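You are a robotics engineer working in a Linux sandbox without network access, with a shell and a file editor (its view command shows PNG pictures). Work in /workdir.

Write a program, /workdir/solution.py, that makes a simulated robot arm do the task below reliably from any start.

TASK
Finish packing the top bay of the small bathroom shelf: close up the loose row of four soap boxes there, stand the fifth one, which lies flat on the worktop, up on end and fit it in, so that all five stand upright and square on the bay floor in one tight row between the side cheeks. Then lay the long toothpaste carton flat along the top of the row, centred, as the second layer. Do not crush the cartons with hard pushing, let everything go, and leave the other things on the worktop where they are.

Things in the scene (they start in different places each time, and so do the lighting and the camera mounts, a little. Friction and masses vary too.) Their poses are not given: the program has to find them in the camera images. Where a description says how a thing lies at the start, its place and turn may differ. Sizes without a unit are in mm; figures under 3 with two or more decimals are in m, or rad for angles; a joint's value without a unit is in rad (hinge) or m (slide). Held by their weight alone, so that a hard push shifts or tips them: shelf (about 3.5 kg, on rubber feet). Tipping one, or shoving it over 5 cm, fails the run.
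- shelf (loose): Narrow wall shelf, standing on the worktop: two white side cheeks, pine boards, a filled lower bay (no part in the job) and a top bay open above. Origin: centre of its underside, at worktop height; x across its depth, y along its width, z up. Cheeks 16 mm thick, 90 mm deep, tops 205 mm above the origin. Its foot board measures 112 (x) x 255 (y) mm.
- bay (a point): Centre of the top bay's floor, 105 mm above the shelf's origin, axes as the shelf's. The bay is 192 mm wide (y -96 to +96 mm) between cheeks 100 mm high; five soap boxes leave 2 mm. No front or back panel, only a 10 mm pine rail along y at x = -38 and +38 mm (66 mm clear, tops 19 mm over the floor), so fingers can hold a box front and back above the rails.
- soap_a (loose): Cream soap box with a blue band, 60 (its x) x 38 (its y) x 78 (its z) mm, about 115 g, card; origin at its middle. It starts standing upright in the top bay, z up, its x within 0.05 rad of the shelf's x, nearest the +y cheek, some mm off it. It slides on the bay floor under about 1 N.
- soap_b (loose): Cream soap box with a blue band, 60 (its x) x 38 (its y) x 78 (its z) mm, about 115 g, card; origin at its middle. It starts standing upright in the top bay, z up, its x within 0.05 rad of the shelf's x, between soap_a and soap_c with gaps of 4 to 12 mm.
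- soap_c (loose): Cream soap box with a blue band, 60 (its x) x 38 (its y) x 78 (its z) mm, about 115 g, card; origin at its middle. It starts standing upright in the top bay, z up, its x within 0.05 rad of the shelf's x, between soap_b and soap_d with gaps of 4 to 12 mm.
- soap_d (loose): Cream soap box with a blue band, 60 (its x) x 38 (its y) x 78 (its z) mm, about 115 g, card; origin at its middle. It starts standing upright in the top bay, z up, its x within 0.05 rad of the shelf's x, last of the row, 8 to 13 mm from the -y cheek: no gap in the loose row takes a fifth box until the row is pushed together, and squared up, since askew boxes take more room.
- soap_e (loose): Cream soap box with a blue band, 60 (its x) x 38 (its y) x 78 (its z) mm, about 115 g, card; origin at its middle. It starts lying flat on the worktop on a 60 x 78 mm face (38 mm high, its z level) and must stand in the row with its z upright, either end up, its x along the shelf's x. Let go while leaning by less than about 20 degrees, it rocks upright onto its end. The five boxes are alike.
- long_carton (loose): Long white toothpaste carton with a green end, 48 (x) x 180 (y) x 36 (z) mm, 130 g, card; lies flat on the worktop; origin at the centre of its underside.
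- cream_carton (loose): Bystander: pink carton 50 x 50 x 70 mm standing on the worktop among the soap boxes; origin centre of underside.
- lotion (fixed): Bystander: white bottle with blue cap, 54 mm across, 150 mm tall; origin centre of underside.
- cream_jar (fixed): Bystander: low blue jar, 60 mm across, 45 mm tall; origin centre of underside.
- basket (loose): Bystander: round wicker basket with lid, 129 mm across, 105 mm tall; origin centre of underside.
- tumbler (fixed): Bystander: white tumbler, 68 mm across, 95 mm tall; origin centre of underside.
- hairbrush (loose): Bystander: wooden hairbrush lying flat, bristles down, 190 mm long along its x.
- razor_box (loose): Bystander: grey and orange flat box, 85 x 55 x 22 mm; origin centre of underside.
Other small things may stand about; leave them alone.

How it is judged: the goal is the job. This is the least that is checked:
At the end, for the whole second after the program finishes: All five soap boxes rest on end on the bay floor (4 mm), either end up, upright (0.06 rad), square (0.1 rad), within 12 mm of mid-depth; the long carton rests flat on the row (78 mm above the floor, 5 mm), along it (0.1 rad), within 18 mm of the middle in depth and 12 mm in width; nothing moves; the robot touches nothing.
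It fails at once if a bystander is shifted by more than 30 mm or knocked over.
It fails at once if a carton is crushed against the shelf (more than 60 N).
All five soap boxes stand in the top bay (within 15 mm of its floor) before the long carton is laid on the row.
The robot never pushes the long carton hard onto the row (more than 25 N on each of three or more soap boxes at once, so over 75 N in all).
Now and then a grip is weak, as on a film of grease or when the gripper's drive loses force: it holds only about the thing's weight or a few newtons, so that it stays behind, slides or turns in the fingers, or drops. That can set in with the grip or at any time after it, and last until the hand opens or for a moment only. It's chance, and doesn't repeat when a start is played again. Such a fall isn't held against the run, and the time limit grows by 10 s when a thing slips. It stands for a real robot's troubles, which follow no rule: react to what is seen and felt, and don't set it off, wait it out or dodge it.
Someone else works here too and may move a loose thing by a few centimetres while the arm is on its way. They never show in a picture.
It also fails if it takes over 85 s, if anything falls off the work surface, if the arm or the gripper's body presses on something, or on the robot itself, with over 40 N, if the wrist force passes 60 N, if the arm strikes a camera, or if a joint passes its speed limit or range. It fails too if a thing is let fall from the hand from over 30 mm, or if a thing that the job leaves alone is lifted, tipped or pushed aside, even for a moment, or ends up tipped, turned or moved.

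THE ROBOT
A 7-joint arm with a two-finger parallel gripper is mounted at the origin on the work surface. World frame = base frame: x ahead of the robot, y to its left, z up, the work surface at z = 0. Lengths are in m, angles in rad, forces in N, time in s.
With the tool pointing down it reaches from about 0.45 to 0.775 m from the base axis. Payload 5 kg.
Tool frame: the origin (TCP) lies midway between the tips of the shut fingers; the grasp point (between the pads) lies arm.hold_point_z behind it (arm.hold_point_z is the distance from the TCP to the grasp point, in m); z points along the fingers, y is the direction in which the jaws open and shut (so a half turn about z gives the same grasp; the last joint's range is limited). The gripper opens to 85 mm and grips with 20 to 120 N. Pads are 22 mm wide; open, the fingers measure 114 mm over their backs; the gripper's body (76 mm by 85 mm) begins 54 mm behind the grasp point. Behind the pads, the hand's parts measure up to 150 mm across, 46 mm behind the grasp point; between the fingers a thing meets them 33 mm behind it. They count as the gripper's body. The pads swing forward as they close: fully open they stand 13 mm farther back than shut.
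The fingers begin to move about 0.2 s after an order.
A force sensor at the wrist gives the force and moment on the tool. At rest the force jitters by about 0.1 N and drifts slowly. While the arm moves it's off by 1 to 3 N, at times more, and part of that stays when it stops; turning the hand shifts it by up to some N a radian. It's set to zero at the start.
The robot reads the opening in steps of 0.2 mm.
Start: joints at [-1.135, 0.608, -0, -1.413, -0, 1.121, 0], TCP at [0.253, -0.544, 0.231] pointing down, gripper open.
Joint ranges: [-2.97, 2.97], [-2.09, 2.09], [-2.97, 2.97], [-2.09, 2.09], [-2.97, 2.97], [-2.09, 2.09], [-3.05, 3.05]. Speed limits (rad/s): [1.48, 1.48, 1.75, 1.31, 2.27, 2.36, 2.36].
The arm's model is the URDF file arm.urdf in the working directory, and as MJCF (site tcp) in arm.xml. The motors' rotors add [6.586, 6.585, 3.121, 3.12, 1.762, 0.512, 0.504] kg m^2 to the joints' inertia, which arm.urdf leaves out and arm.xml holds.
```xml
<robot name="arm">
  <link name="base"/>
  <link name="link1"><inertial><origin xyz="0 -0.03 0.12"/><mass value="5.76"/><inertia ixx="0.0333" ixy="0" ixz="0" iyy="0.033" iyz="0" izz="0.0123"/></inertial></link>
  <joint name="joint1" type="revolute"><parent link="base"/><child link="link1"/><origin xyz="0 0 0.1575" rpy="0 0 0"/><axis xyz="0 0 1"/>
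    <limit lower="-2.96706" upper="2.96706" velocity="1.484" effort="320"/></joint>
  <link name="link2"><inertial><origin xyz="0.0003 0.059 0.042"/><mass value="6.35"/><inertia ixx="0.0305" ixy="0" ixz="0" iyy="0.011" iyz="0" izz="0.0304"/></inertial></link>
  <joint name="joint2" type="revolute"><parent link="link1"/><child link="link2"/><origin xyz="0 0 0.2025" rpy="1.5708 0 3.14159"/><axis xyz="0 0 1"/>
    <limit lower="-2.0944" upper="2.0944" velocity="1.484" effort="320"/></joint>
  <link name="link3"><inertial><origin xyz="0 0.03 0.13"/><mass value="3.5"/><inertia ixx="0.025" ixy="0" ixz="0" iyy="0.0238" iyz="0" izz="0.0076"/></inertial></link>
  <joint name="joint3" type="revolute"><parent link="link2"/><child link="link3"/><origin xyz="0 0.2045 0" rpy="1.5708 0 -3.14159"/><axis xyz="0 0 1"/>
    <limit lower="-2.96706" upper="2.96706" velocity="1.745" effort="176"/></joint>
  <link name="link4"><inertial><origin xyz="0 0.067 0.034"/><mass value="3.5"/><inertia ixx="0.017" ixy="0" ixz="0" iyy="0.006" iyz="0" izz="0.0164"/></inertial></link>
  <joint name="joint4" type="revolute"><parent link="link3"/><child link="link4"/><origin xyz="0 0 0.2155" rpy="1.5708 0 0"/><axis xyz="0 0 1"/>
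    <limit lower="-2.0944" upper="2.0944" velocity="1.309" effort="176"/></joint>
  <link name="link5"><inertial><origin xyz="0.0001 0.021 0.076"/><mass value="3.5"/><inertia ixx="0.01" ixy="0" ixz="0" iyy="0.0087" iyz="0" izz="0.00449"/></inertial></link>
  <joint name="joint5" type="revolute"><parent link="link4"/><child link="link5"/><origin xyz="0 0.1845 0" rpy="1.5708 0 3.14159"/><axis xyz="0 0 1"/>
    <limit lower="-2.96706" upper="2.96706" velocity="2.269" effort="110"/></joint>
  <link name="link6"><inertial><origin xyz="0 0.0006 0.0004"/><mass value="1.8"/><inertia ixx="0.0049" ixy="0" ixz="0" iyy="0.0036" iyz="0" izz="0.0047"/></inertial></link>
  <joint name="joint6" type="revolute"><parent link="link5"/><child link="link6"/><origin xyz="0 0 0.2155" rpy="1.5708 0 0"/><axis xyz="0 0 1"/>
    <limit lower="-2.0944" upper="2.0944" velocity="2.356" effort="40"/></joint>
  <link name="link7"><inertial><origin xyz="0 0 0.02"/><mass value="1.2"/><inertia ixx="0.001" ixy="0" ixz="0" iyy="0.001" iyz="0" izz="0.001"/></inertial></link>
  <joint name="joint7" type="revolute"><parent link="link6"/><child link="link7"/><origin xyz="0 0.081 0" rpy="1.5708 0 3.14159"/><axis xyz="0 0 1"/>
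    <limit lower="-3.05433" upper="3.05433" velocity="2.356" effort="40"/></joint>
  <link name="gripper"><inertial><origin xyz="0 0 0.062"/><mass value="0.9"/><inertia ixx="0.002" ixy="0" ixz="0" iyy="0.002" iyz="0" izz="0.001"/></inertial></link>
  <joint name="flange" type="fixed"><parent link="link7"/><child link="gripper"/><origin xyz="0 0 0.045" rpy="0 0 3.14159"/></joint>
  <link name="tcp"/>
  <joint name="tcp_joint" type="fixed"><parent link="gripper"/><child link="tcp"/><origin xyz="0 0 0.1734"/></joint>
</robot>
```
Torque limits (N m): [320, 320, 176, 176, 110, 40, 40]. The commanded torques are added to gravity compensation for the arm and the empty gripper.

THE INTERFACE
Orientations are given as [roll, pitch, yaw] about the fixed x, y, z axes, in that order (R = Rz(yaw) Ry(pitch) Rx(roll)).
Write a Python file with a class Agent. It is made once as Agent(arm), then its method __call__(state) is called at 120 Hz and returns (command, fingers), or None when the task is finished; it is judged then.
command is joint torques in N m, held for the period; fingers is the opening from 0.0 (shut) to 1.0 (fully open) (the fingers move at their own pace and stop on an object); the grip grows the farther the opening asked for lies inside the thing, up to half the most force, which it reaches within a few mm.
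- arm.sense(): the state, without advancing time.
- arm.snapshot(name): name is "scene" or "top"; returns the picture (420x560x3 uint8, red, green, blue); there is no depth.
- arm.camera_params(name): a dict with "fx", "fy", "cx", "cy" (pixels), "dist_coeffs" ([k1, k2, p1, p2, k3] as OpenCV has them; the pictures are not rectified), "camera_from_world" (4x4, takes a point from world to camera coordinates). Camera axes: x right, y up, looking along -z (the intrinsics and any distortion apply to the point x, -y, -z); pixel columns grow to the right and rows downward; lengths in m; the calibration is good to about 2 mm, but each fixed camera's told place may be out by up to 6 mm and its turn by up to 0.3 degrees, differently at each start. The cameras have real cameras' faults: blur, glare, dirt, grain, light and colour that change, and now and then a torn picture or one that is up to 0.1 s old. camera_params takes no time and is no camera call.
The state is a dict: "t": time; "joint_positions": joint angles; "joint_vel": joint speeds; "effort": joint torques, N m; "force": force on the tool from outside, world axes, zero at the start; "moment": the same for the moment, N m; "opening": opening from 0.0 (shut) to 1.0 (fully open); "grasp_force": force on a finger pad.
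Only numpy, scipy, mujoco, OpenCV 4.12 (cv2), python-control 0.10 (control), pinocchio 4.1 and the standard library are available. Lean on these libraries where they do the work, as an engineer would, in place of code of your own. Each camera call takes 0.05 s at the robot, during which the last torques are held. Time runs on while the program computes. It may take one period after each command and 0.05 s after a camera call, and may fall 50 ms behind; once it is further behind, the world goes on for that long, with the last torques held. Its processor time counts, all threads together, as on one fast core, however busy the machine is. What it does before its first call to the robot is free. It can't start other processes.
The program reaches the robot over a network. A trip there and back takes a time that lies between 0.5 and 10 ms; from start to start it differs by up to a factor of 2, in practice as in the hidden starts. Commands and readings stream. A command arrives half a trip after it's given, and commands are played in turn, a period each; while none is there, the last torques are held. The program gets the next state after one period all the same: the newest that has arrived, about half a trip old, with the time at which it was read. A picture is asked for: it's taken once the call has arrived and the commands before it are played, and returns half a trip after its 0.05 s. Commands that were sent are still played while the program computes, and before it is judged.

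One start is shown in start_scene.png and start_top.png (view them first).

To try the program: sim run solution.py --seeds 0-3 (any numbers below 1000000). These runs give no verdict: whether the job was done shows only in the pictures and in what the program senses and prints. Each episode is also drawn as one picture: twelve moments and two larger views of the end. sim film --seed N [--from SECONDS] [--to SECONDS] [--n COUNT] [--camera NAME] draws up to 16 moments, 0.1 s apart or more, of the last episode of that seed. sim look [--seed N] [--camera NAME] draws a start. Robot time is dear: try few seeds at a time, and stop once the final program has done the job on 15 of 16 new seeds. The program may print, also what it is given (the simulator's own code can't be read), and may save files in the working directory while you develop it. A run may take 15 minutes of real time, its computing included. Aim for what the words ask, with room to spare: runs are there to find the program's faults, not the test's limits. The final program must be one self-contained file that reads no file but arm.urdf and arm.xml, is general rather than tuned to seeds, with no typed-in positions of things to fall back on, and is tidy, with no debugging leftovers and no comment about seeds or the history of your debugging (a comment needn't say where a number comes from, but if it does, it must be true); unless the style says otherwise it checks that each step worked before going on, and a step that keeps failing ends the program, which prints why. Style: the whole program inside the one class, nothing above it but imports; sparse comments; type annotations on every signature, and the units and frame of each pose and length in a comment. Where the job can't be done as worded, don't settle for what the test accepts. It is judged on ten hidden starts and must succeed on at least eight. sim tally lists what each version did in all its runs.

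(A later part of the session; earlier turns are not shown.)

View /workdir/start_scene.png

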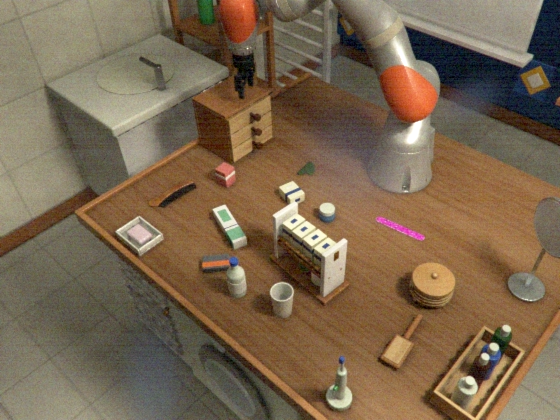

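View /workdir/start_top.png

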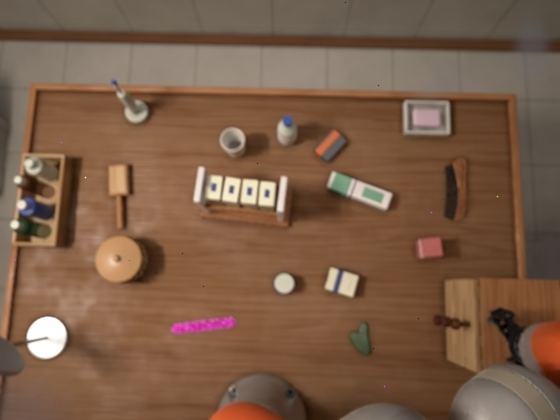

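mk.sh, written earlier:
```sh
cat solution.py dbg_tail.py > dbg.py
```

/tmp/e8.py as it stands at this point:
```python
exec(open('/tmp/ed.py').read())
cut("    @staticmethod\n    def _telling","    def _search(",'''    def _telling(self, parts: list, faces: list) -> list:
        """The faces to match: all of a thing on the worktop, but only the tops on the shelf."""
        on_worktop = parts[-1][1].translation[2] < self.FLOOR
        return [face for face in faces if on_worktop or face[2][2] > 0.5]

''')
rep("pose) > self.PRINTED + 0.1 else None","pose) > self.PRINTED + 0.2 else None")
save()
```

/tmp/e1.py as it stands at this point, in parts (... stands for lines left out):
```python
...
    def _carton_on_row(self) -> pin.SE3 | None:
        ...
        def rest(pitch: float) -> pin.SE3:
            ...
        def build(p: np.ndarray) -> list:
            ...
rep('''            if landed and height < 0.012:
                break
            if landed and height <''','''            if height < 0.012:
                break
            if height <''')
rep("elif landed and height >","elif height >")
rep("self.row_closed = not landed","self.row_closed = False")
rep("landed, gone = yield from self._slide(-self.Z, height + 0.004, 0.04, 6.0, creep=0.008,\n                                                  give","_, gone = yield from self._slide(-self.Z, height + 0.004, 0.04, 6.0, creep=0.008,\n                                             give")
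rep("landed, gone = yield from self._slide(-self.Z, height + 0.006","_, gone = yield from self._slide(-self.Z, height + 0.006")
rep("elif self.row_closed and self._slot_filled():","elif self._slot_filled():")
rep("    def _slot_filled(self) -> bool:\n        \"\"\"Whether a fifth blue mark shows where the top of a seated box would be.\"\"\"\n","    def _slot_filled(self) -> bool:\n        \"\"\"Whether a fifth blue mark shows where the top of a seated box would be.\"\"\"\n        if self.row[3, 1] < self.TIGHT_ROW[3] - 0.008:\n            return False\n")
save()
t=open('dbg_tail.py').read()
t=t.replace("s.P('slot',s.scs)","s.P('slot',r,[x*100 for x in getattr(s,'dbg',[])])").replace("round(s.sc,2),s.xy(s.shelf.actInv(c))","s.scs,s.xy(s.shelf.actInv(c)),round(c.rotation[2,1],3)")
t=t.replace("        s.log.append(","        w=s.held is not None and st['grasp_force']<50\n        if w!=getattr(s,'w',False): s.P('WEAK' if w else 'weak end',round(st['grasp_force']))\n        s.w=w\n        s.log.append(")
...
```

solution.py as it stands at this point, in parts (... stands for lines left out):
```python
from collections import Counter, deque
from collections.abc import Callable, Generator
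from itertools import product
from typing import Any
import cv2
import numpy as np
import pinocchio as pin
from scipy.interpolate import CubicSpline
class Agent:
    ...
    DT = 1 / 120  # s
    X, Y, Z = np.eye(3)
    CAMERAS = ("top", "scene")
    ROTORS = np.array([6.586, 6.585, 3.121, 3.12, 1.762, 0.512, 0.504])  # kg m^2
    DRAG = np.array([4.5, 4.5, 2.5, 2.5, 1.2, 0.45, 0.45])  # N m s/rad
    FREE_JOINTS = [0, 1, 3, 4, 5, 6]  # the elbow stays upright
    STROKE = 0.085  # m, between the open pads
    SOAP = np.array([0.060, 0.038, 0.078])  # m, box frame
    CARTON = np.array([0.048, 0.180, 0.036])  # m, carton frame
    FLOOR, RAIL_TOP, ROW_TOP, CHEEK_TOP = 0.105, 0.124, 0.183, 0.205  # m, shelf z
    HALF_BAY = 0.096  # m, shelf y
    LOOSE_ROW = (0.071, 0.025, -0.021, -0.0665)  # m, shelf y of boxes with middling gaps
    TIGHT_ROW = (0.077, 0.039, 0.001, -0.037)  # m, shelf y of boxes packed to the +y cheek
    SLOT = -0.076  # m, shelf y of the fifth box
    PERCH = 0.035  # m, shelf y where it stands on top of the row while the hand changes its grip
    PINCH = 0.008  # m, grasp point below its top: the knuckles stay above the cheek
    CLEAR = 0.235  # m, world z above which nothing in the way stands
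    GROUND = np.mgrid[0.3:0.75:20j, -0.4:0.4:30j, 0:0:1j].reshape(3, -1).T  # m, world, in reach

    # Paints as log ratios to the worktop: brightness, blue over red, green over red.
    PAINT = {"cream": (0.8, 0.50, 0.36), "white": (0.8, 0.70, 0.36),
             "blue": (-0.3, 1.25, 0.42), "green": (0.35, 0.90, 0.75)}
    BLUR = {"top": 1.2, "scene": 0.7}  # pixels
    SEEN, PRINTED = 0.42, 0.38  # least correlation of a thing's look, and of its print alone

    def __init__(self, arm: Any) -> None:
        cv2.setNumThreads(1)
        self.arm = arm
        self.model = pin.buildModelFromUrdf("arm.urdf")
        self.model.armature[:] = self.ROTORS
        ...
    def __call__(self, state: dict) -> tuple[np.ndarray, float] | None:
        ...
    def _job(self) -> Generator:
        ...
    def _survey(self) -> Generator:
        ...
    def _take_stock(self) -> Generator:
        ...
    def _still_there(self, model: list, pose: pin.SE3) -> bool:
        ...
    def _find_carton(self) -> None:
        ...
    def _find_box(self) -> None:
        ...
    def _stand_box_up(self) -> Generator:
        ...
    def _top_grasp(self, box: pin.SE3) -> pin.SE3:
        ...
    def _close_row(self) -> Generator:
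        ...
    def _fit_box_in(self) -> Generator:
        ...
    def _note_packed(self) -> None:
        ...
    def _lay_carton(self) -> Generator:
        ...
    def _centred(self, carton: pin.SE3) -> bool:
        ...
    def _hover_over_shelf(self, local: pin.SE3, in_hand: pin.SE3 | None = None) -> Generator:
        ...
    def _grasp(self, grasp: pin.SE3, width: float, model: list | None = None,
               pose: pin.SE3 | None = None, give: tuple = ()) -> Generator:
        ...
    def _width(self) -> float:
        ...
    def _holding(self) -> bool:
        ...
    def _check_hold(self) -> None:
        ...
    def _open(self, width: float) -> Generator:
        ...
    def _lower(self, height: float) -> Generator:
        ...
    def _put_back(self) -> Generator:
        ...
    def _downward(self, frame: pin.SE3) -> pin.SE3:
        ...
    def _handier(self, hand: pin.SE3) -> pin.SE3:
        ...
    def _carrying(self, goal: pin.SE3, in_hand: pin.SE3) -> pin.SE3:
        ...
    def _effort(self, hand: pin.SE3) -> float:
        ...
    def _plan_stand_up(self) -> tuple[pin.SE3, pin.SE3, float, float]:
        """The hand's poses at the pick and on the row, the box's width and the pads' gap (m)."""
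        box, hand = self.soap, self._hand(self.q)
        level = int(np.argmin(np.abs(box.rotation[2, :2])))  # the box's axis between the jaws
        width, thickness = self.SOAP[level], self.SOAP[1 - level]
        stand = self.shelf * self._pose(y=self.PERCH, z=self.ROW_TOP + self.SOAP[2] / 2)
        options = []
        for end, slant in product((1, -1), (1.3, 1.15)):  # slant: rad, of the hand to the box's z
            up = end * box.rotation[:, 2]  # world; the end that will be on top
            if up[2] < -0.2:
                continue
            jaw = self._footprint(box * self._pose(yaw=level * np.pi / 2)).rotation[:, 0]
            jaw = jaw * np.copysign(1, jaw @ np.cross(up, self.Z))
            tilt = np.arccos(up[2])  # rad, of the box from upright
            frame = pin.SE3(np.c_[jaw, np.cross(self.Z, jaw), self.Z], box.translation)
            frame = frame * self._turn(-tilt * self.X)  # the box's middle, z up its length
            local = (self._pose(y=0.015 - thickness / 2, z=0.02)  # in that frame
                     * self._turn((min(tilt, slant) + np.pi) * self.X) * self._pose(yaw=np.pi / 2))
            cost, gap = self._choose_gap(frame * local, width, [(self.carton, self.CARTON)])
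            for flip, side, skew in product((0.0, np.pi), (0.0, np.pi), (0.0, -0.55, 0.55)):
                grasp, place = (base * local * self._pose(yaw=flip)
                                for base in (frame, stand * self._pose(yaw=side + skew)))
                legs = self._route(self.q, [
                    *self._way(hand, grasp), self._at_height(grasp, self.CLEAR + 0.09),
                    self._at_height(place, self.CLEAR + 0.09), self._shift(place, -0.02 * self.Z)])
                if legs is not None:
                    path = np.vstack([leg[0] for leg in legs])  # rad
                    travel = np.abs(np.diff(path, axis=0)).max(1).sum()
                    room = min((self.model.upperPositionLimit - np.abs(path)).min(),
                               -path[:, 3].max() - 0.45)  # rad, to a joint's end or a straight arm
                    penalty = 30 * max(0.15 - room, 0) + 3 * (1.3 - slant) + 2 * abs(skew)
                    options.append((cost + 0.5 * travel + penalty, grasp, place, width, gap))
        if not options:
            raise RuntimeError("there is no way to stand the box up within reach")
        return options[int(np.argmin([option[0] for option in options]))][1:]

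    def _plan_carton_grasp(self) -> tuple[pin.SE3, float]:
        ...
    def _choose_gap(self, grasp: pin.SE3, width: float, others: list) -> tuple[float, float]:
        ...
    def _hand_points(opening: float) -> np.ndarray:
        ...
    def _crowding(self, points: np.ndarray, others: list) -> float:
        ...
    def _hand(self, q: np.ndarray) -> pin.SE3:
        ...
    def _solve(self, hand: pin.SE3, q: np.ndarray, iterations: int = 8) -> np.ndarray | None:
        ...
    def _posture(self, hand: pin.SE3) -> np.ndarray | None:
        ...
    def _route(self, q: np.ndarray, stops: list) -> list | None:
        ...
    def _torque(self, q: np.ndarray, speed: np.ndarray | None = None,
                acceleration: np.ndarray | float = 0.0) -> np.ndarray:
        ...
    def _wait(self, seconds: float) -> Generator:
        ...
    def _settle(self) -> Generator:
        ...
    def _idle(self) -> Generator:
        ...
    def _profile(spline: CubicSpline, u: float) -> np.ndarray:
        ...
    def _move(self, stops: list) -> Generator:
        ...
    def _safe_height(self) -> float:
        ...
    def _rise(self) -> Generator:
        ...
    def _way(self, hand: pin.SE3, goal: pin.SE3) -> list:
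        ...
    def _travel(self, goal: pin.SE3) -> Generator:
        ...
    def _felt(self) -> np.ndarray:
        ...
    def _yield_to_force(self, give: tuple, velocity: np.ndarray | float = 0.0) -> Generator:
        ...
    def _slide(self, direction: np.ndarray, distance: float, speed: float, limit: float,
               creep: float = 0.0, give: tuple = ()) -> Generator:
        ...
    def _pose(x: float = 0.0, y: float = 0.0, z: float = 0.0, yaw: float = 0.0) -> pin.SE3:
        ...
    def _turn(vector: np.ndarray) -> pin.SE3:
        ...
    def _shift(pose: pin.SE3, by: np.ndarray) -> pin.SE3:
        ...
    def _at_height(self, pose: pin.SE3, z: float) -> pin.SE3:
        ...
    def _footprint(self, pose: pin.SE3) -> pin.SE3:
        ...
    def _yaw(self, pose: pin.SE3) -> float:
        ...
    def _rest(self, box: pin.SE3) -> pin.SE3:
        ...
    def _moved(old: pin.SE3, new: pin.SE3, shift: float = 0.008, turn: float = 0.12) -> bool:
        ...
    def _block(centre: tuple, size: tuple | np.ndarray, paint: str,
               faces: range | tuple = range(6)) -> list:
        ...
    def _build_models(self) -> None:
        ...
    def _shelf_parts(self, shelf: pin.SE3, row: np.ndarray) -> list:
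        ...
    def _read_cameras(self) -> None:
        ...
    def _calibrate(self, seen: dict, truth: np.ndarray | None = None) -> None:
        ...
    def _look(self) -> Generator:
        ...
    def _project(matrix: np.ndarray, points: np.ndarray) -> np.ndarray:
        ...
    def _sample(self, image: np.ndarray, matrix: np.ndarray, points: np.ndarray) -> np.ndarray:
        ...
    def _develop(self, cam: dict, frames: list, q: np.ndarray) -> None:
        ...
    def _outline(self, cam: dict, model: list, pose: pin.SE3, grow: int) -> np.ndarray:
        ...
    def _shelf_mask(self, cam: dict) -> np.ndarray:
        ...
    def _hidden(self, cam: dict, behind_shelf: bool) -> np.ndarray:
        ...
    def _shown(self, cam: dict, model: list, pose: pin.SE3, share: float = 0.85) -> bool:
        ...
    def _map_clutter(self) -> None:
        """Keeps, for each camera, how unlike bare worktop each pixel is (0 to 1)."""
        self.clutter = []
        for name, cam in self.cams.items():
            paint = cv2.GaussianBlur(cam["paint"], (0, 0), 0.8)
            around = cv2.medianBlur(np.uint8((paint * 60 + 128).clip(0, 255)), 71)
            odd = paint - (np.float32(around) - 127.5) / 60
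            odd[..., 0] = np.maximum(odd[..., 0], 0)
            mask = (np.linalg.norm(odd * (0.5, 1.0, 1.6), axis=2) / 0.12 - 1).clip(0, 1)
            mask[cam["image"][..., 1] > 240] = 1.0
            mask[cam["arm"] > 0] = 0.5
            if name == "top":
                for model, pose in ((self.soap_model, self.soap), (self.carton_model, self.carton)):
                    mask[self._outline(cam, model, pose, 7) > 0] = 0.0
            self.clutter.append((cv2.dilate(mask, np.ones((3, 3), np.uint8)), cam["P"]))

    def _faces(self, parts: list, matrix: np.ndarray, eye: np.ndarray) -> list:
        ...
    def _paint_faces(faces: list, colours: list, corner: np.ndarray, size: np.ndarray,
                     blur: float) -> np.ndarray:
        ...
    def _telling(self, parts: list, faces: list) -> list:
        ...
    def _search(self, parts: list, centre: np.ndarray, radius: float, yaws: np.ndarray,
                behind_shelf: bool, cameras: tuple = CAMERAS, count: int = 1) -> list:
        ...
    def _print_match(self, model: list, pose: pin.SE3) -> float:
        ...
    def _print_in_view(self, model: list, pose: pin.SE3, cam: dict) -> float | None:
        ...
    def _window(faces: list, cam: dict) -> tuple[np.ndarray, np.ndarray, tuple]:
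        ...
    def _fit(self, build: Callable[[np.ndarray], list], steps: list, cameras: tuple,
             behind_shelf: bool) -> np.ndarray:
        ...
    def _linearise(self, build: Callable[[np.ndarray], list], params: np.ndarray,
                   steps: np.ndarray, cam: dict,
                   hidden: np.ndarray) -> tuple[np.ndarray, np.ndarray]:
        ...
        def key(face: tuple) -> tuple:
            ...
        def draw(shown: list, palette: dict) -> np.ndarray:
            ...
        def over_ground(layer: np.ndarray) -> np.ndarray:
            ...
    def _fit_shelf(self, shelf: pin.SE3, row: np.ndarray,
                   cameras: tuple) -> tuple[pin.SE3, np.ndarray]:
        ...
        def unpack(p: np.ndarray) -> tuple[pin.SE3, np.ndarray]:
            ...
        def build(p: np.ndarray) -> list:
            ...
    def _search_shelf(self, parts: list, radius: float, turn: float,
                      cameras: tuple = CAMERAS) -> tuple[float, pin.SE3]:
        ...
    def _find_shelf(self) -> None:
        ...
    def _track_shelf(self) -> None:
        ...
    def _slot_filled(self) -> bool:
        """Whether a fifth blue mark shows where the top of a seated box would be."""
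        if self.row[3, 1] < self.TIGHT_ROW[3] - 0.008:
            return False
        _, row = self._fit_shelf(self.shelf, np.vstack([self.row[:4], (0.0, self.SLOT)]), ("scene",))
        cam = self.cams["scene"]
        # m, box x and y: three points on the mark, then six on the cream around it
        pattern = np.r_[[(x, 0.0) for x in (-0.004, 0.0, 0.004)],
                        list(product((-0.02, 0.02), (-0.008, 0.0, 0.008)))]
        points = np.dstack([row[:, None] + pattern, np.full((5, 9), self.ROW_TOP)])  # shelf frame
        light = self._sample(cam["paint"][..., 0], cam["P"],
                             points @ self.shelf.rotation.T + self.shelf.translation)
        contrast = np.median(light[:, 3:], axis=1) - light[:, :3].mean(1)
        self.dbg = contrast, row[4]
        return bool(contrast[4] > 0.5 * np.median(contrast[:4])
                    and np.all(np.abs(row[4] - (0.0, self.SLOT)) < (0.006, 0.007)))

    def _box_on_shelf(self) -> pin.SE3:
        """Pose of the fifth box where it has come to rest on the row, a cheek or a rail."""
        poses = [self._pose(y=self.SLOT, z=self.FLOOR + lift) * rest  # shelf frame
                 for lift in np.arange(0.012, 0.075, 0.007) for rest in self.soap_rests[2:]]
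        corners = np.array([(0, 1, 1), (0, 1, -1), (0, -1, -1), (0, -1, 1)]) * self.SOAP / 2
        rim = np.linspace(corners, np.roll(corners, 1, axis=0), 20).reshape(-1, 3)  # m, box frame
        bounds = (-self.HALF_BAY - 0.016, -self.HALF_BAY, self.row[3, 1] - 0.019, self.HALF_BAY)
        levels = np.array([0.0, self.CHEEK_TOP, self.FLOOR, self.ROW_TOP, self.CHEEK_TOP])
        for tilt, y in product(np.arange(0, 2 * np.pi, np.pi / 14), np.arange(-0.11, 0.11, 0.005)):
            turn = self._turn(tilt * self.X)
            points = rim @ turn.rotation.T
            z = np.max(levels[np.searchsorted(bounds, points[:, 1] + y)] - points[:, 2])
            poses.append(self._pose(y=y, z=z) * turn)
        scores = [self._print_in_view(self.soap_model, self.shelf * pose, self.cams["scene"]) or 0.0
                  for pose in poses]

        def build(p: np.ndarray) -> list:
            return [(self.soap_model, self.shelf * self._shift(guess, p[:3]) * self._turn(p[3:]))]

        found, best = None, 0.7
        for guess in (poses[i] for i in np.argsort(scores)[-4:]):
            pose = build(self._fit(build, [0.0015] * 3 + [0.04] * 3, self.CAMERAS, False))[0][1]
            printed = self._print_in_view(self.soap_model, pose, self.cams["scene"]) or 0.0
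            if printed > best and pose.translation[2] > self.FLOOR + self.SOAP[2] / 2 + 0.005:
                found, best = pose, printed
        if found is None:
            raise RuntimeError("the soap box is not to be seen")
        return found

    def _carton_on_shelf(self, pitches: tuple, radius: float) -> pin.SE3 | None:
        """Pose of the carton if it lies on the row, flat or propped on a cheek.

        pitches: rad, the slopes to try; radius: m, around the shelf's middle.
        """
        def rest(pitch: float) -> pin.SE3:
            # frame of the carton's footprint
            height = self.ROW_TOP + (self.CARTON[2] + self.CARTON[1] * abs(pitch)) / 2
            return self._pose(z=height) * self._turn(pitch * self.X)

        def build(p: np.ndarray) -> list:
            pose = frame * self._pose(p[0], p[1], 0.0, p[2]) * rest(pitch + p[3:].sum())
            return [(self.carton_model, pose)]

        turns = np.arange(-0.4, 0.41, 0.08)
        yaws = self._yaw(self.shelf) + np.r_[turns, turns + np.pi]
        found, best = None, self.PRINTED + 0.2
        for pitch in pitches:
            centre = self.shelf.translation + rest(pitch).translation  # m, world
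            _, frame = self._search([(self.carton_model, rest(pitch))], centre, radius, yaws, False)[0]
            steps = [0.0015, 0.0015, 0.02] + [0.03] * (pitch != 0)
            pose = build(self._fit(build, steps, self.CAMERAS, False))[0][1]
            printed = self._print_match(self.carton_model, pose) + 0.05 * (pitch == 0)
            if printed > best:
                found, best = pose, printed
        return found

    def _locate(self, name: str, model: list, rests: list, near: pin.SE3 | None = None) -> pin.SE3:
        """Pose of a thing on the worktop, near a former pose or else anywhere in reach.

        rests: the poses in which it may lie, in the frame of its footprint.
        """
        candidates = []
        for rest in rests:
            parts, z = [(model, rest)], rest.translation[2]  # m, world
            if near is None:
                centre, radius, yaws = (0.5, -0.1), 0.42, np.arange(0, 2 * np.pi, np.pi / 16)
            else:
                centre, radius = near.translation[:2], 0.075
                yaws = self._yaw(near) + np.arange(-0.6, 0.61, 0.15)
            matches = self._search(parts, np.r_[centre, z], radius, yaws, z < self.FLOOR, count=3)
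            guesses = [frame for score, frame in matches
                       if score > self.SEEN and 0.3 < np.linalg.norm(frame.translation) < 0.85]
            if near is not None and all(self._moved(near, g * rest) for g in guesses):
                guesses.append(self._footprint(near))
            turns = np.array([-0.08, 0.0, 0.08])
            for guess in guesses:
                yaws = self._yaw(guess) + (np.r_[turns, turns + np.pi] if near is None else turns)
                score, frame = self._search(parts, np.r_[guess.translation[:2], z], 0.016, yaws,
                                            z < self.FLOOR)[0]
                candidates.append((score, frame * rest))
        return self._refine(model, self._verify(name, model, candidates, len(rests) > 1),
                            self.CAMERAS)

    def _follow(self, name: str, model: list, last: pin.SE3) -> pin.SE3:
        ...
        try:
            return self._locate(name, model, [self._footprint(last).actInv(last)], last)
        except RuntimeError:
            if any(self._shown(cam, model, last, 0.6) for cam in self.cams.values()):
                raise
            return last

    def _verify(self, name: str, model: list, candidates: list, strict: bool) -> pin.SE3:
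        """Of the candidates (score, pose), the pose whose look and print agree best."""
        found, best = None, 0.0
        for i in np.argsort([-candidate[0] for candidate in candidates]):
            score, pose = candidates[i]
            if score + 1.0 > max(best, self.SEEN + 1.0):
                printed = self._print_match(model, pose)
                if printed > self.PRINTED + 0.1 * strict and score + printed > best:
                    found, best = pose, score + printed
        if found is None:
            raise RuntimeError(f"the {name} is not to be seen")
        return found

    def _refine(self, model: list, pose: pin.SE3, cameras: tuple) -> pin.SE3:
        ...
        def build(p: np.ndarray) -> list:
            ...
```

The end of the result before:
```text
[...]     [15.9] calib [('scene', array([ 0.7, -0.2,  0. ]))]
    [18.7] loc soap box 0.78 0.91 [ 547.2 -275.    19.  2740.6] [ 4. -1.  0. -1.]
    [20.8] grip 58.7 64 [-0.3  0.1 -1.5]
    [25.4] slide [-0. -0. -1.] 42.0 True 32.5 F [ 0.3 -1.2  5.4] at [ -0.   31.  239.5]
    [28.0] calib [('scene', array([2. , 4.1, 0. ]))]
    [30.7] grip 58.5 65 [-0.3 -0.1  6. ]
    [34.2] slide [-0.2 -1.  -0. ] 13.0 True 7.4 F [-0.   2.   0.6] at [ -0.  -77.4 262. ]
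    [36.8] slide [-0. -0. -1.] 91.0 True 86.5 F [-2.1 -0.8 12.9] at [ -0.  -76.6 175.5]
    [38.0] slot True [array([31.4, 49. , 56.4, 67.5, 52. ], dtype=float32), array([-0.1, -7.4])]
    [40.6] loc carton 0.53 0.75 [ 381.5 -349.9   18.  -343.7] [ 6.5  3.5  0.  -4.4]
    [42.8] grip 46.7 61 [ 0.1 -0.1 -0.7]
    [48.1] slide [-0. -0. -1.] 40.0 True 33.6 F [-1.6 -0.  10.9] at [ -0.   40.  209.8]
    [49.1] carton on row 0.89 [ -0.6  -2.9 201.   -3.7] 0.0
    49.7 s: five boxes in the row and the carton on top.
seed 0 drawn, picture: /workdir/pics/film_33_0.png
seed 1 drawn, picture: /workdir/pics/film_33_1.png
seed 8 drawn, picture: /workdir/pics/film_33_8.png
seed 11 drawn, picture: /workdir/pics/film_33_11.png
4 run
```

```bash
cd /workdir; sim film --seed 0 --from 14.5 --to 33 --n 12 --camera scene; sim film --seed 11 --from 20 --to 46 --n 12 --camera scene
```

View /workdir/pics/film_33_11.png

```bash
cd /workdir; sed -n 60,420p solution.py
```

```text
picture: /workdir/pics/part_0_0.png
picture: /workdir/pics/part_1_11.png
```

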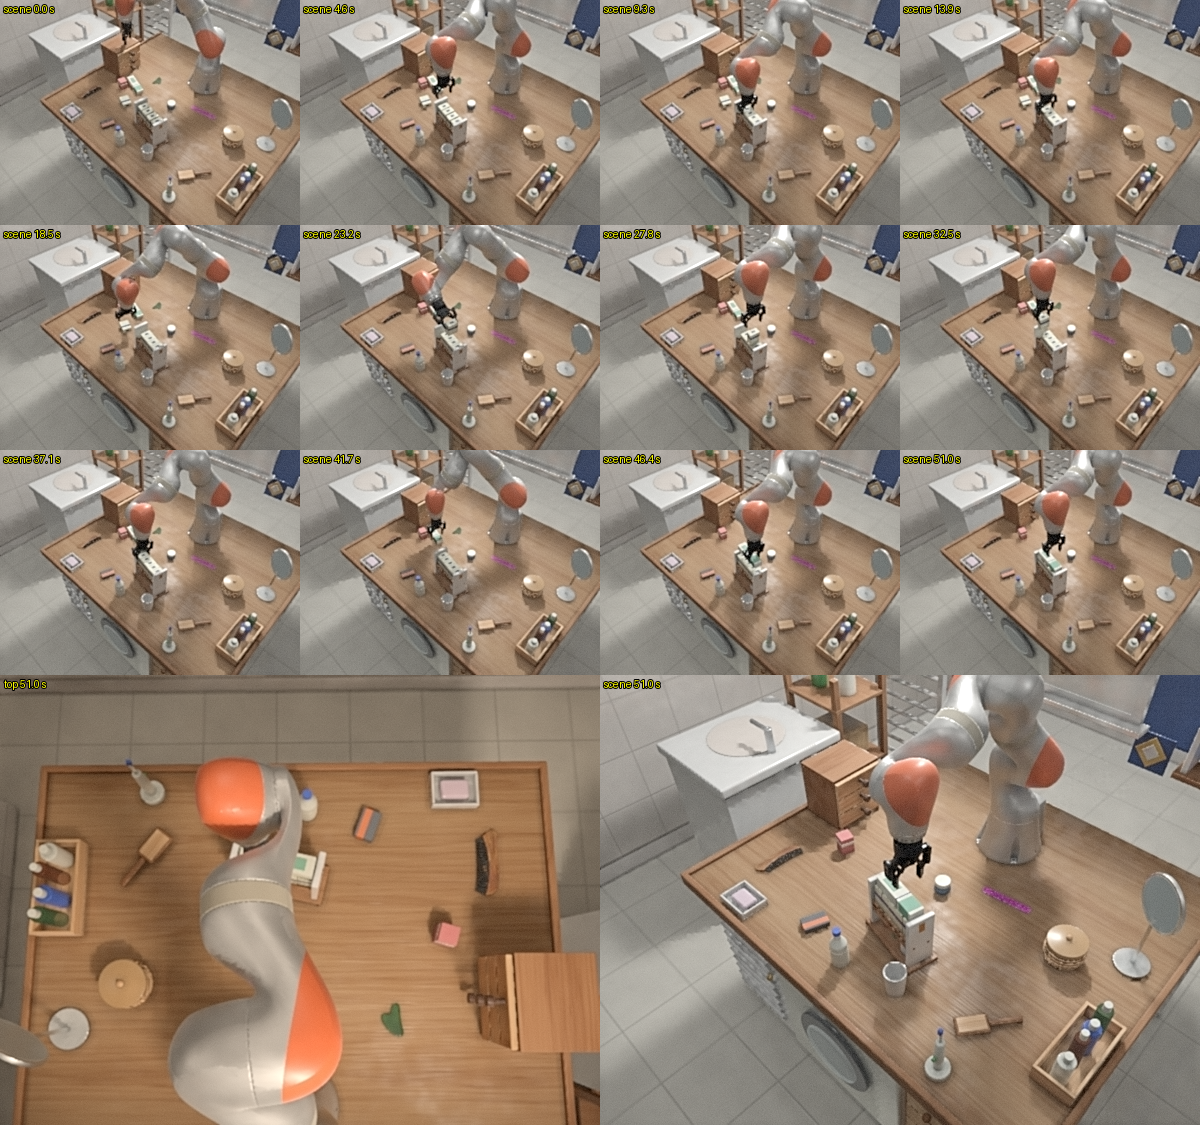

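```text
        self.forces: deque = deque(maxlen=12)  # N, world
        self.tare = np.zeros(3)  # N, world
        self.integral = np.zeros(7)  # rad s
        self.aperture = self.STROKE  # m, asked for between the pads
        self.held: dict | None = None
        self.soap: pin.SE3 | None = None
        self.carton: pin.SE3 | None = None
        self.row_closed = self.packed = self.laid = False
        self.job = self._job()

    def __call__(self, state: dict) -> tuple[np.ndarray, float] | None:
        self.state = state
        self.forces.append(np.asarray(state["force"]))
        torque = next(self.job, None)
        if torque is None:
            return None
        return torque, float(np.clip(self.aperture / self.STROKE, 0.0, 1.0))

    # ---------------------------------------------------------------- the job

    def _job(self) -> Generator:
        self.q = np.array(self.state["joint_positions"])  # rad, reference
        self.home = self._hand(self.q)
        self._read_cameras()
        faults: Counter = Counter()
        surveyed, unsure = False, False
        while not self.laid:
            if not surveyed:
                step = self._survey
            elif unsure:
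                step = self._take_stock
            elif self.packed:
                step = self._lay_carton
            elif not self.row_closed:
                step = self._close_row
            elif abs(self.soap.rotation[2, 2]) < 0.999:
                step = self._stand_box_up
            else:
                step = self._fit_box_in
            try:
                yield from step()
                surveyed, unsure = True, False
            except RuntimeError as fault:
                name = step.__name__.strip("_").replace("_", " ")
                print(f"{self.state['t']:.1f} s, {name}: {fault}")
                faults[name] += 1
                unsure = True
                if faults[name] > 3:
                    print(f"Giving up: the step '{name}' keeps failing.")
                    return
        yield from self._settle()
        print(f"{self.state['t']:.1f} s: five boxes in the row and the carton on top.")

    def _survey(self) -> Generator:
        """Finds everything, makes the cameras agree and maps what stands in the way."""
        yield from self._look()
        self._find_shelf()
        self.soap = self._locate("soap box", self.soap_model, self.soap_rests[:1])
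        self.carton = self._locate("carton", self.carton_model, [self.carton_rest])
        for model, pose in ((self.soap_model, self.soap), (self.carton_model, self.carton)):
            views = [self._refine(model, pose, (name,)) for name in self.CAMERAS]
            self._calibrate({name: view.translation for name, view in zip(self.CAMERAS, views)})
        self._track_shelf()
        self.soap = self._refine(self.soap_model, self.soap, self.CAMERAS)
        self.carton = self._refine(self.carton_model, self.carton, self.CAMERAS)
        self._map_clutter()

    def _take_stock(self) -> Generator:
        """After a fault: frees the hand and finds the thing in work again."""
        if self.held is not None and self._holding():
            yield from self._put_back()
        self.held = None
        yield from self._open(self.STROKE - 0.005)
        yield from self._rise()
        yield from self._look()
        if self.packed:
            if self._still_there(self.carton_model, self.carton):
                return
        elif self._still_there(self.soap_model, self.soap):
            return
        yield from self._travel(self.home)
        yield from self._look()
        if self.packed:
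            self._find_carton()
        else:
            self._find_box()

    def _still_there(self, model: list, pose: pin.SE3) -> bool:
        seen = self._refine(model, pose, self.CAMERAS)
        return not self._moved(pose, seen, 0.005) and self._print_match(model, seen) > 0.6

    def _find_carton(self) -> None:
        carton = self._carton_on_shelf((0.0, -0.13, 0.13, -0.25, 0.25), 0.12)
        if carton is None:
            self._track_shelf()
            carton = self._locate("carton", self.carton_model, [self.carton_rest])
        self.carton, self.laid = carton, self._centred(carton)

    def _find_box(self) -> None:
        row = self.row
        self._track_shelf()
        self.row = row  # the box may lie on the row and hide it
        if self._slot_filled():
            self._note_packed()
            return
        try:
            self.soap = self._locate("soap box", self.soap_model, self.soap_rests)
        except RuntimeError:
            self.soap = self._box_on_shelf()

    def _stand_box_up(self) -> Generator:
        """Takes the lying box from above and, tipping the hand, stands it on top of the row.

        Up there the tipped hand and the wrist are clear of everything on the worktop.
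        """
        for _ in range(3):
            yield from self._idle()
            planned = self.soap
            grasp, place, width, gap = self._plan_stand_up()
            self.aperture = width + 2 * gap
            yield from self._travel(self._shift(grasp, 0.09 * self.Z))
            yield from self._look()
            self.soap = self._follow("soap box", self.soap_model, planned)
            if not self._moved(planned, self.soap):
                break
        yield from self._grasp(self.soap * planned.actInv(grasp), width, self.soap_model, self.soap)
        yield from self._travel(self._shift(place, 0.03 * self.Z))
        yield from self._lower(0.03)
        stood = self._hand(self.q) * self.held["pose"]
        self.soap = stood = self._at_height(self._footprint(stood) * self._rest(stood),
                                            self.ROW_TOP + self.SOAP[2] / 2)
        yield from self._open(width + 0.022)
        yield from self._travel(self._shift(self._top_grasp(stood), 0.075 * self.Z))
        yield from self._look()
        seen = self._refine(self.soap_model, stood, ("scene",))
        if self._moved(stood, seen, 0.012) or self._print_match(self.soap_model, seen) < 0.6:
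            raise RuntimeError("the box is not seen where it was stood")

        # The hand has put the box at a known place, which corrects the cameras.
        self._calibrate({"scene": seen.translation}, stood.translation)
        corrected = self._refine(self.soap_model, stood, ("scene",)).translation  # m, world
        self.soap = pin.SE3(stood.rotation, corrected)
        self.shelf = self._shift(self.shelf, corrected - seen.translation)

    def _top_grasp(self, box: pin.SE3) -> pin.SE3:
        return self._downward(self._at_height(
            self._footprint(box), box.translation[2] + self.SOAP[2] / 2 - self.PINCH))

    def _close_row(self) -> Generator:
        """Holds the last box square and pushes the row with it against the +y cheek."""
        depth, lift = 0.013, 0.001  # m, grasp point below the box's top; box off the floor
        self.aperture = self.SOAP[0] + 0.02
        yield from self._hover_over_shelf(self._pose(y=self.row[3, 1], z=self.CLEAR + 0.04))
        across, along, _ = self.shelf.rotation.T
        start = self.row[3, 1]  # m, shelf y
        grasp = self._downward(self.shelf * self._pose(y=start, z=self.ROW_TOP - depth))
        yield from self._grasp(grasp, self.SOAP[0], give=(across,))
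        yield from self._slide(self.Z, lift, 0.02, 30.0, give=(across,))
        travel = self.TIGHT_ROW[3] - start  # m, shelf y
        pushed, gone = yield from self._slide(along, travel + 0.006, 0.03, 10.0, creep=0.011,
                                              give=(across, self.Z))
        yield from self._wait(0.15)
        yield from self._slide(-along, 0.0003, 0.01, 30.0)
        yield from self._slide(-self.Z, lift, 0.02, 4.0)
        left = self._hand(self.q).translation  # m, world
        yield from self._open(self.SOAP[0] + 0.018)
        yield from self._rise()
        yield from self._look()
        self.row[:, 1] = np.maximum(self.row[:, 1], np.add(self.TIGHT_ROW, min(gone - travel, 0)))
        self._track_shelf()

        # The pads have centred the box on the hand, which shows the camera's error across the bay.
        seen = self.shelf.act(np.r_[self.row[3], self.ROW_TOP])  # m, world
        self._calibrate({"scene": seen}, seen + across * ((left - seen) @ across))
        self._track_shelf()
        if not pushed or self.row[3, 1] < self.TIGHT_ROW[3] - 0.006:
            raise RuntimeError("the row is not tight yet")
        self.row_closed = True

    def _fit_box_in(self) -> Generator:
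        """Takes the standing box, feels for the -y cheek with it and lowers it along the cheek."""
        hang = self.SOAP[2] - self.PINCH  # m, box's bottom below the grasp point
        self.aperture = self.SOAP[0] + 0.02
        for _ in range(3):
            planned = self.soap
            yield from self._travel(self._shift(self._top_grasp(planned), 0.075 * self.Z))
            yield from self._look()
            self.soap = self._follow("standing box", self.soap_model, planned)
            if not self._moved(planned, self.soap):
                break
        yield from self._grasp(self._top_grasp(self.soap), self.SOAP[0], self.soap_model, self.soap)

        standoff = 0.006  # m, shelf y, from the cheek
        entry = self._pose(y=self.SLOT + standoff, z=self.CLEAR + hang)  # shelf frame
        yield from self._hover_over_shelf(entry)
        across, along, _ = self.shelf.rotation.T
        yield from self._move([self._downward(self.shelf * entry * self._pose(z=-0.018))])
        yield from self._settle()
        blocked, _ = yield from self._slide(-self.Z, self.CLEAR - 0.018 - self.ROW_TOP - 0.009,
                                            0.045, 4.0)
        if blocked:
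            raise RuntimeError("the box met something above the row")
        yield from self._settle()
        touched, _ = yield from self._slide(-along, standoff + 0.007, 0.01, 2.0)
        if not touched:
            raise RuntimeError("the box did not feel the cheek")
        yield from self._slide(along, 0.0008, 0.01, 30.0)

        sidesteps = [0.003, -0.006]  # m, shelf x, tried in turn if the box lands on a rail
        nudges = [-0.0006, 0.0012]  # m, shelf y, tried in turn if it lands on its neighbour
        while True:
            height = self._hand(self.q).translation[2] - hang - self.FLOOR  # m, over the floor
            _, gone = yield from self._slide(-self.Z, height + 0.004, 0.04, 6.0, creep=0.008,
                                             give=(across, along))
            self._check_hold()
            height -= gone
            if height < 0.012:
                break
            if height < self.RAIL_TOP - self.FLOOR + 0.01 and sidesteps:
                direction, step = across, sidesteps.pop(0)
            elif height > self.SOAP[2] - 0.01 and nudges:
                direction, step = along, nudges.pop(0)
            else:
                self.row_closed = False
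                raise RuntimeError("the box did not reach the bay's floor")
            yield from self._slide(self.Z, 0.003, 0.03, 30.0)
            yield from self._slide(direction * np.sign(step), abs(step), 0.015, 4.0)
        yield from self._open(self.SOAP[0] + 0.018)
        yield from self._rise()
        yield from self._look()
        self._track_shelf()
        if not self._slot_filled():
            raise RuntimeError("the fifth box is not seen in the row")
        self._note_packed()

    def _note_packed(self) -> None:
        self.packed, self.soap = True, None
        self.row = np.vstack([self.row, (0.0, self.SLOT)])

    def _lay_carton(self) -> Generator:
        for _ in range(3):
            yield from self._idle()
            planned = self.carton
            grasp, gap = self._plan_carton_grasp()
            self.aperture = self.CARTON[0] + 2 * gap
            yield from self._travel(self._shift(grasp, 0.07 * self.Z))
            yield from self._look()
            self.carton = self._follow("carton", self.carton_model, planned)
            if not self._moved(planned, self.carton):
                break
        yield from self._grasp(self.carton * planned.actInv(grasp), self.CARTON[0],
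                               self.carton_model, self.carton)
        in_hand = self.held["pose"]  # hand frame

        middle = self.CARTON[2] / 2  # m, carton z
        yield from self._hover_over_shelf(self._pose(z=self.CLEAR + 0.025 + middle), in_hand)
        height = self.CHEEK_TOP + 0.012 - self.ROW_TOP  # m, carton's underside over the row
        over = self.shelf * self._pose(z=self.ROW_TOP + height + middle)
        yield from self._move([self._carrying(over, in_hand)])
        yield from self._settle()
        along = self.shelf.rotation[:, 1]
        sidesteps = [0.006, -0.012]  # m, shelf y, tried in turn if the carton lands on a cheek
        while True:
            _, gone = yield from self._slide(-self.Z, height + 0.006, 0.03, 4.0, creep=0.011)
            self._check_hold()
            height -= gone
            if height < 0.016:
                break
            if not sidesteps:
                raise RuntimeError("the carton does not go between the cheeks")
            step = sidesteps.pop(0)
            height += (yield from self._slide(self.Z, 0.004, 0.03, 30.0))[1]
            yield from self._slide(along * np.sign(step), abs(step), 0.025, 4.0)
        yield from self._open(self.CARTON[0] + 0.02)
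        yield from self._move([self._at_height(self._hand(self.q), self.CLEAR + 0.07)])
        yield from self._look()
        seen = self._carton_on_shelf((0.0,), 0.03)
        self.laid = seen is not None and self._centred(seen)
        if not self.laid:
            raise RuntimeError("the carton is not seen centred on the row")

    def _centred(self, carton: pin.SE3) -> bool:
        local = self.shelf.actInv(carton)  # shelf frame
        error = np.abs(local.translation - (0, 0, self.ROW_TOP + self.CARTON[2] / 2))  # m
        return bool(np.all(error < (0.006, 0.008, 0.006)) and abs(local.rotation[0, 1]) < 0.06)

    # ---------------------------------------------------------------- handling

    def _hover_over_shelf(self, local: pin.SE3, in_hand: pin.SE3 | None = None) -> Generator:
        """Brings the hand, or the thing at in_hand (hand frame), to local (shelf frame)."""
        for _ in range(3):
            planned, row = self.shelf, self.row
            goal = planned * local
            yield from self._travel(self._downward(goal) if in_hand is None
                                    else self._carrying(goal, in_hand))
            yield from self._look()
            self._check_hold()
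            self._track_shelf()
            if not self._moved(planned, self.shelf, 0.004, 0.03):
                self.shelf, self.row = planned, row  # measured with less of it hidden
                return
        raise RuntimeError("the shelf does not keep still")

    def _grasp(self, grasp: pin.SE3, width: float, model: list | None = None,
               pose: pin.SE3 | None = None, give: tuple = ()) -> Generator:
        """Comes down on grasp and grips a thing of width (m); model and pose if it is to be carried."""
        drop = 0.034  # m, world z, felt out
        yield from self._move([self._shift(grasp, drop * self.Z)])
        yield from self._settle()
        blocked, gone = yield from self._slide(-self.Z, drop, 0.06, 6.0)
        if blocked and gone < drop - 0.005:
            raise RuntimeError("the fingers met something on the way down")
        widths: deque = deque(maxlen=12)
        for tick in range(120):
            self.aperture = width + max(0.005 - 0.06 * tick * self.DT, -0.012)
            yield from self._yield_to_force((self.Z, *give))
            widths.append(self._width())
            if tick > 55 and np.ptp(widths) < 0.0005 and self.state["grasp_force"] > 15:
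                break
        if abs(self._width() - width) > 0.004:
            raise RuntimeError(f"the grip is {1000 * self._width():.0f} mm wide")
        hand = self._hand(self.q)
        self.held = {"width": width, "model": model, "from": hand,
                     "pose": None if pose is None else hand.actInv(pose)}  # hand frame

    def _width(self) -> float:
        return self.state["opening"] * self.STROKE  # m, between the pads

    def _holding(self) -> bool:
        return abs(self._width() - self.held["width"]) < 0.005

    def _check_hold(self) -> None:
        if self.held is not None and not self._holding():
            raise RuntimeError("the thing slipped out of the fingers")

    def _open(self, width: float) -> Generator:
        # width: m, between the pads
        self.held, self.aperture = None, width
        for _ in range(120):
            if self._width() > min(width, self.STROKE) - 0.006:
                return
            yield self._torque(self.q)
        raise RuntimeError("the fingers do not open")

    def _lower(self, height: float) -> Generator:
        """Lowers the held thing until it rests; height: m, world z, expected under it."""
        yield from self._settle()
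        landed, _ = yield from self._slide(-self.Z, height + 0.012, 0.04, 3.0, creep=0.02)
        self._check_hold()
        if not landed:
            yield from self._slide(-self.Z, 0.008, 0.02, 3.0)

    def _put_back(self) -> Generator:
        if self.held["model"] is not None:
            yield from self._settle()
            yield from self._slide(self.Z, max(self._safe_height() - 0.02
                                               - self._hand(self.q).translation[2], 0.0), 0.1, 20.0)
            yield from self._travel(self._shift(self.held["from"], 0.035 * self.Z))
            yield from self._lower(0.035)

    # ---------------------------------------------------------------- planning
```

```bash
cd /workdir; cat > /tmp/e13.py <<'E'
exec(open('/tmp/ed.py').read())
cut("            if not surveyed:\n","            try:\n                yield from step()",'''            step = self._survey if not surveyed else self._take_stock if unsure else self._next_step()
''')
rep("    def _survey(self)",'''    def _next_step(self) -> Callable[[], Generator]:
        if self.packed:
            return self._lay_carton
        upright = abs(self.soap.rotation[2, 2]) > 0.999
        _, y, z = self.shelf.actInv(self.soap.translation)  # m, shelf frame
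        in_the_way = z > self.FLOOR and (not upright or y < self.PERCH - 0.015)
        if not self.row_closed and not in_the_way:
            return self._close_row
        return self._fit_box_in if upright and self.row_closed else self._stand_box_up

    def _survey(self)''')
rep("level = int(np.argmin(np.abs(box.rotation[2, :2])))","level = int(abs(box.rotation[2, 0]) > 0.7)")
rep("+ 2 * abs(skew)","+ 4 * abs(skew)")
rep("standoff + 0.007, 0.01, 2.0","standoff + 0.01, 0.01, 2.0")
rep("self._print_match(model, seen) > 0.6","self._print_match(model, seen) > self.PRINTED")
rep("self._print_match(self.soap_model, seen) < 0.6","self._print_match(self.soap_model, seen) < self.PRINTED")
rep("0.42, 0.38  #","0.42, 0.45  #")
rep('''        return self._refine(model, self._verify(name, model, candidates, len(rests) > 1),
                            self.CAMERAS)''','''        least = self.PRINTED - 0.12 * (len(rests) == 1)  # fewer look-alikes in one known attitude
        return self._refine(model, self._verify(name, model, candidates, least), self.CAMERAS)''')
rep("strict: bool)","least: float)")
rep("printed > self.PRINTED + 0.1 * strict and","printed > least and")
rep("found, best = None, self.PRINTED + 0.2","found, best = None, self.PRINTED + 0.1")
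rep("found, best = None, 0.7","found, best = None, self.PRINTED + 0.15")
rep("contrast[4] > 0.5 *","contrast[4] > 0.4 *")
rep('''            _, gone = yield from self._slide(-self.Z, height + 0.004, 0.04, 6.0, creep=0.008,
                                             give''','''            landed, gone = yield from self._slide(-self.Z, height + 0.004, 0.04, 6.0, creep=0.008,
                                                  give''')
rep('''        if not self._slot_filled():
            raise RuntimeError("the fifth box is not seen in the row")''','''        if not self._slot_filled() and not (landed and abs(height) < 0.002):
            raise RuntimeError("the fifth box was neither felt nor seen to reach the floor")''')
rep("yield from self._open(self.STROKE - 0.005)","yield from self._open(self.approach_aperture)")
rep("        self.aperture = self.STROKE  # m, asked for between the pads\n","        self.aperture = self.approach_aperture = self.STROKE  # m, asked for between the pads\n")
rep("        drop = 0.034  # m, world z, felt out\n","        drop = 0.034  # m, world z, felt out\n        self.approach_aperture = self.aperture\n")
rep('''            mask = (np.linalg.norm(odd * (0.5, 1.0, 1.6), axis=2) / 0.12 - 1).clip(0, 1)
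            mask[cam["image"][..., 1] > 240] = 1.0
            mask[cam["arm"] > 0] = 0.5
''','''            odd = np.linalg.norm(odd * (0.5, 1.0, 1.6), axis=2)
            grain = max(0.12, 1.5 * np.median(self._sample(odd, cam["P"], self.GROUND)))
            unknown = (cam["image"][..., 1] > 240) | (cam["arm"] > 0)
            mask = np.maximum((odd / grain - 1).clip(0, 1), 0.35 * unknown)
''')
save()
E
python /tmp/e13.py; sh mk.sh; sim run dbg.py --seeds 12-19 > /tmp/out.txt;  grep -E "^seed .*: |peaks| s[,:] |WEAK|weak|fail|Error|Giving|on row|id |slide.*(13|16|91|42|40)\.0 " /tmp/out.txt | cut -c1-175 | sed 's/(forces smoothed.*limit)//'
```

```text
seed 12: ran (46.84 s, 3.54 s of it while the program computed)
  peaks : {'wrist_N': 15.77, 'joint_speed': 0.71}
    id 27137216
    [20.9] slide [-0. -0. -1.] 42.0 True 22.2 F [-0.5 -1.6  7.1] at [ -0.   31.  249.8]
    [29.9] slide [-0.2 -1.  -0. ] 16.0 True 6.8 F [-0.2  2.1 -0.1] at [ -0.  -76.8 262. ]
    [32.5] slide [-0. -0. -1.] 91.0 True 86.5 F [-0.8 -0.2 12.1] at [ -0.  -76.  175.5]
    [44.0] slide [-0. -0. -1.] 40.0 True 33.7 F [-1.1 -0.5 10.5] at [ -0.   -0.  209.8]
    [45.0] carton on row 0.93 [ -0.1  -2.1 201.    4.7] 0.0
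    45.5 s: five boxes in the row and the carton on top.
seed 13: ran (54.54 s, 3.62 s of it while the program computed)
  peaks : {'wrist_N': 19.18, 'joint_speed': 0.72}; upsets: ['soap_e was moved 32 mm at 3.4 s']
    id 27137119
    [20.4] WEAK 50
    [28.7] slide [-0. -0. -1.] 42.0 True 32.4 F [ 0.4 -1.2  4.1] at [ -0.   31.  239.6]
    [28.7] weak end 49
    [37.8] slide [-0.1 -1.  -0. ] 16.0 True 9.3 F [-0.4  2.   0.5] at [ -0.  -79.3 262. ]
    [40.4] slide [-0. -0. -1.] 91.0 True 86.5 F [-2.1 -0.1 11.7] at [ -0.  -78.5 175.5]
    [51.7] slide [-0. -0. -1.] 40.0 True 33.6 F [-1.4 -0.6 10.9] at [ -0.   -0.  209.7]
    [52.8] carton on row 0.88 [  0.   -0.5 201.   -0.3] 0.0
    53.2 s: five boxes in the row and the carton on top.
seed 14: stopped at 53.12 s: the force at the wrist passed 60 N (53.12 s, 3.83 s of it while the program computed)
  peaks : {'wrist_N': 66.68, 'joint_speed': 0.7}
    id 27137074
    [20.3] slide [-0. -0. -1.] 42.0 True 35.0 F [-0.3  1.   5. ] at [ -0.  39. 237.]
    29.1 s, fit box in: the shelf does not keep still
    [40.0] slide [ 0.7 -0.7 -0. ] 16.0 True 7.2 F [-0.7  2.1  0. ] at [ -0.  -77.2 262. ]
    [41.9] slide [-0. -0. -1.] 91.0 True 67.6 F [-0.1  0.3 18.6] at [ -0.  -76.4 194.4]
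    43.1 s, fit box in: the box did not reach the bay's floor
seed 15: ran (52.43 s, 3.62 s of it while the program computed)
  peaks : {'wrist_N': 17.09, 'joint_speed': 0.7}
    id 27137123
    [24.9] slide [-0. -0. -1.] 42.0 True 31.3 F [ 0.2 -1.3  5. ] at [ -0.   31.  240.7]
    [34.3] slide [-0.2 -1.  -0. ] 16.0 True 8.2 F [-0.3  1.9 -0.3] at [ -0.  -78.2 262. ]
    [36.9] slide [-0. -0. -1.] 91.0 True 86.5 F [-2.4 -1.4 12.2] at [ -0.  -77.4 175.5]
    [49.5] slide [-0. -0. -1.] 40.0 True 33.6 F [-1.3 -0.8 10.5] at [ -0.   20.  209.8]
    [50.6] carton on row 0.94 [  0.9  -3.6 201.    2.8] 0.0
    51.1 s: five boxes in the row and the carton on top.
seed 16: ran (44.48 s, 3.28 s of it while the program computed)
  peaks : {'wrist_N': 12.47, 'joint_speed': 0.7}; upsets: ['soap_e was moved 20 mm at 3.6 s']
    id 33433533
    [20.1] slide [-0. -0. -1.] 42.0 True 28.2 F [ 0.3 -1.4  6.2] at [ -0.   31.  243.8]
    [28.8] slide [-0.1 -1.  -0. ] 16.0 True 7.4 F [0.1 1.9 0.9] at [ -0.  -77.4 262. ]
    [31.4] slide [-0. -0. -1.] 91.0 True 86.5 F [-2.3 -0.4 14.2] at [ -0.  -76.6 175.5]
    [41.7] slide [-0. -0. -1.] 40.0 True 33.6 F [-1.6 -0.7 12.6] at [ -0.  -20.  209.7]
    [42.8] carton on row 0.89 [  0.1  -1.3 201.   -5.7] 0.0
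    43.2 s: five boxes in the row and the carton on top.
seed 17: ran (23.5 s, 3.97 s of it while the program computed)
  peaks : {'wrist_N': 10.1, 'joint_speed': 0.7}
    id 34033301
    10.1 s, close row: the row is not tight yet
    14.1 s, close row: the shelf does not keep still
    18.0 s, close row: the shelf does not keep still
    21.7 s, close row: the shelf does not keep still
    Giving up: the step 'close row' keeps failing.
seed 18: ran (49.02 s, 3.48 s of it while the program computed)
  peaks : {'wrist_N': 15.32, 'joint_speed': 0.7}; upsets: ['soap_e was moved 35 mm at 12.9 s']
    id 34453711
    [23.6] slide [-0. -0. -1.] 42.0 True 33.4 F [0.2 1.3 6.1] at [ -2.1  38.4 238.6]
    [32.1] slide [-0.2 -1.  -0. ] 16.0 True 7.7 F [-0.1  2.2 -0.1] at [ -0.  -77.7 262. ]
    [34.6] slide [-0. -0. -1.] 91.0 True 86.5 F [-2.1 -0.2 11.4] at [ -0.  -76.9 175.5]
    [46.1] slide [-0. -0. -1.] 40.0 True 33.6 F [-1.3 -0.8 11.2] at [ -0.   -0.  209.8]
    [47.2] carton on row 0.77 [ -0.1  -2.3 201.   -2.2] 0.0
    47.7 s: five boxes in the row and the carton on top.
seed 19: ran (47.61 s, 3.47 s of it while the program computed)
  peaks : {'wrist_N': 15.51, 'joint_speed': 0.7}
    id 34923998
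    [21.2] slide [-0. -0. -1.] 42.0 True 20.8 F [ 1.  -3.1 16. ] at [  2.1  31.6 251.2]
    [29.8] slide [-0.2 -1.  -0. ] 16.0 True 7.5 F [-0.5  2.1  0.5] at [ -0.  -77.5 262. ]
    [32.4] slide [-0. -0. -1.] 91.0 True 86.5 F [-2.3  0.2 12.6] at [ -0.  -76.7 175.5]
    [44.7] slide [-0. -0. -1.] 40.0 True 33.7 F [-1.6 -1.2 13. ] at [ -0.   -0.  209.7]
    [45.8] carton on row 0.94 [  0.2  -3.3 201.    4.5] 0.0
    46.3 s: five boxes in the row and the carton on top.
seed 12 drawn, picture: /workdir/pics/film_41_12.png
seed 13 drawn, picture: /workdir/pics/film_41_13.png
seed 14 drawn, picture: /workdir/pics/film_41_14.png
seed 15 drawn, picture: /workdir/pics/film_41_15.png
seed 16 drawn, picture: /workdir/pics/film_41_16.png
seed 17 drawn, picture: /workdir/pics/film_41_17.png
seed 18 drawn, picture: /workdir/pics/film_41_18.png
seed 19 drawn, picture: /workdir/pics/film_41_19.png
```

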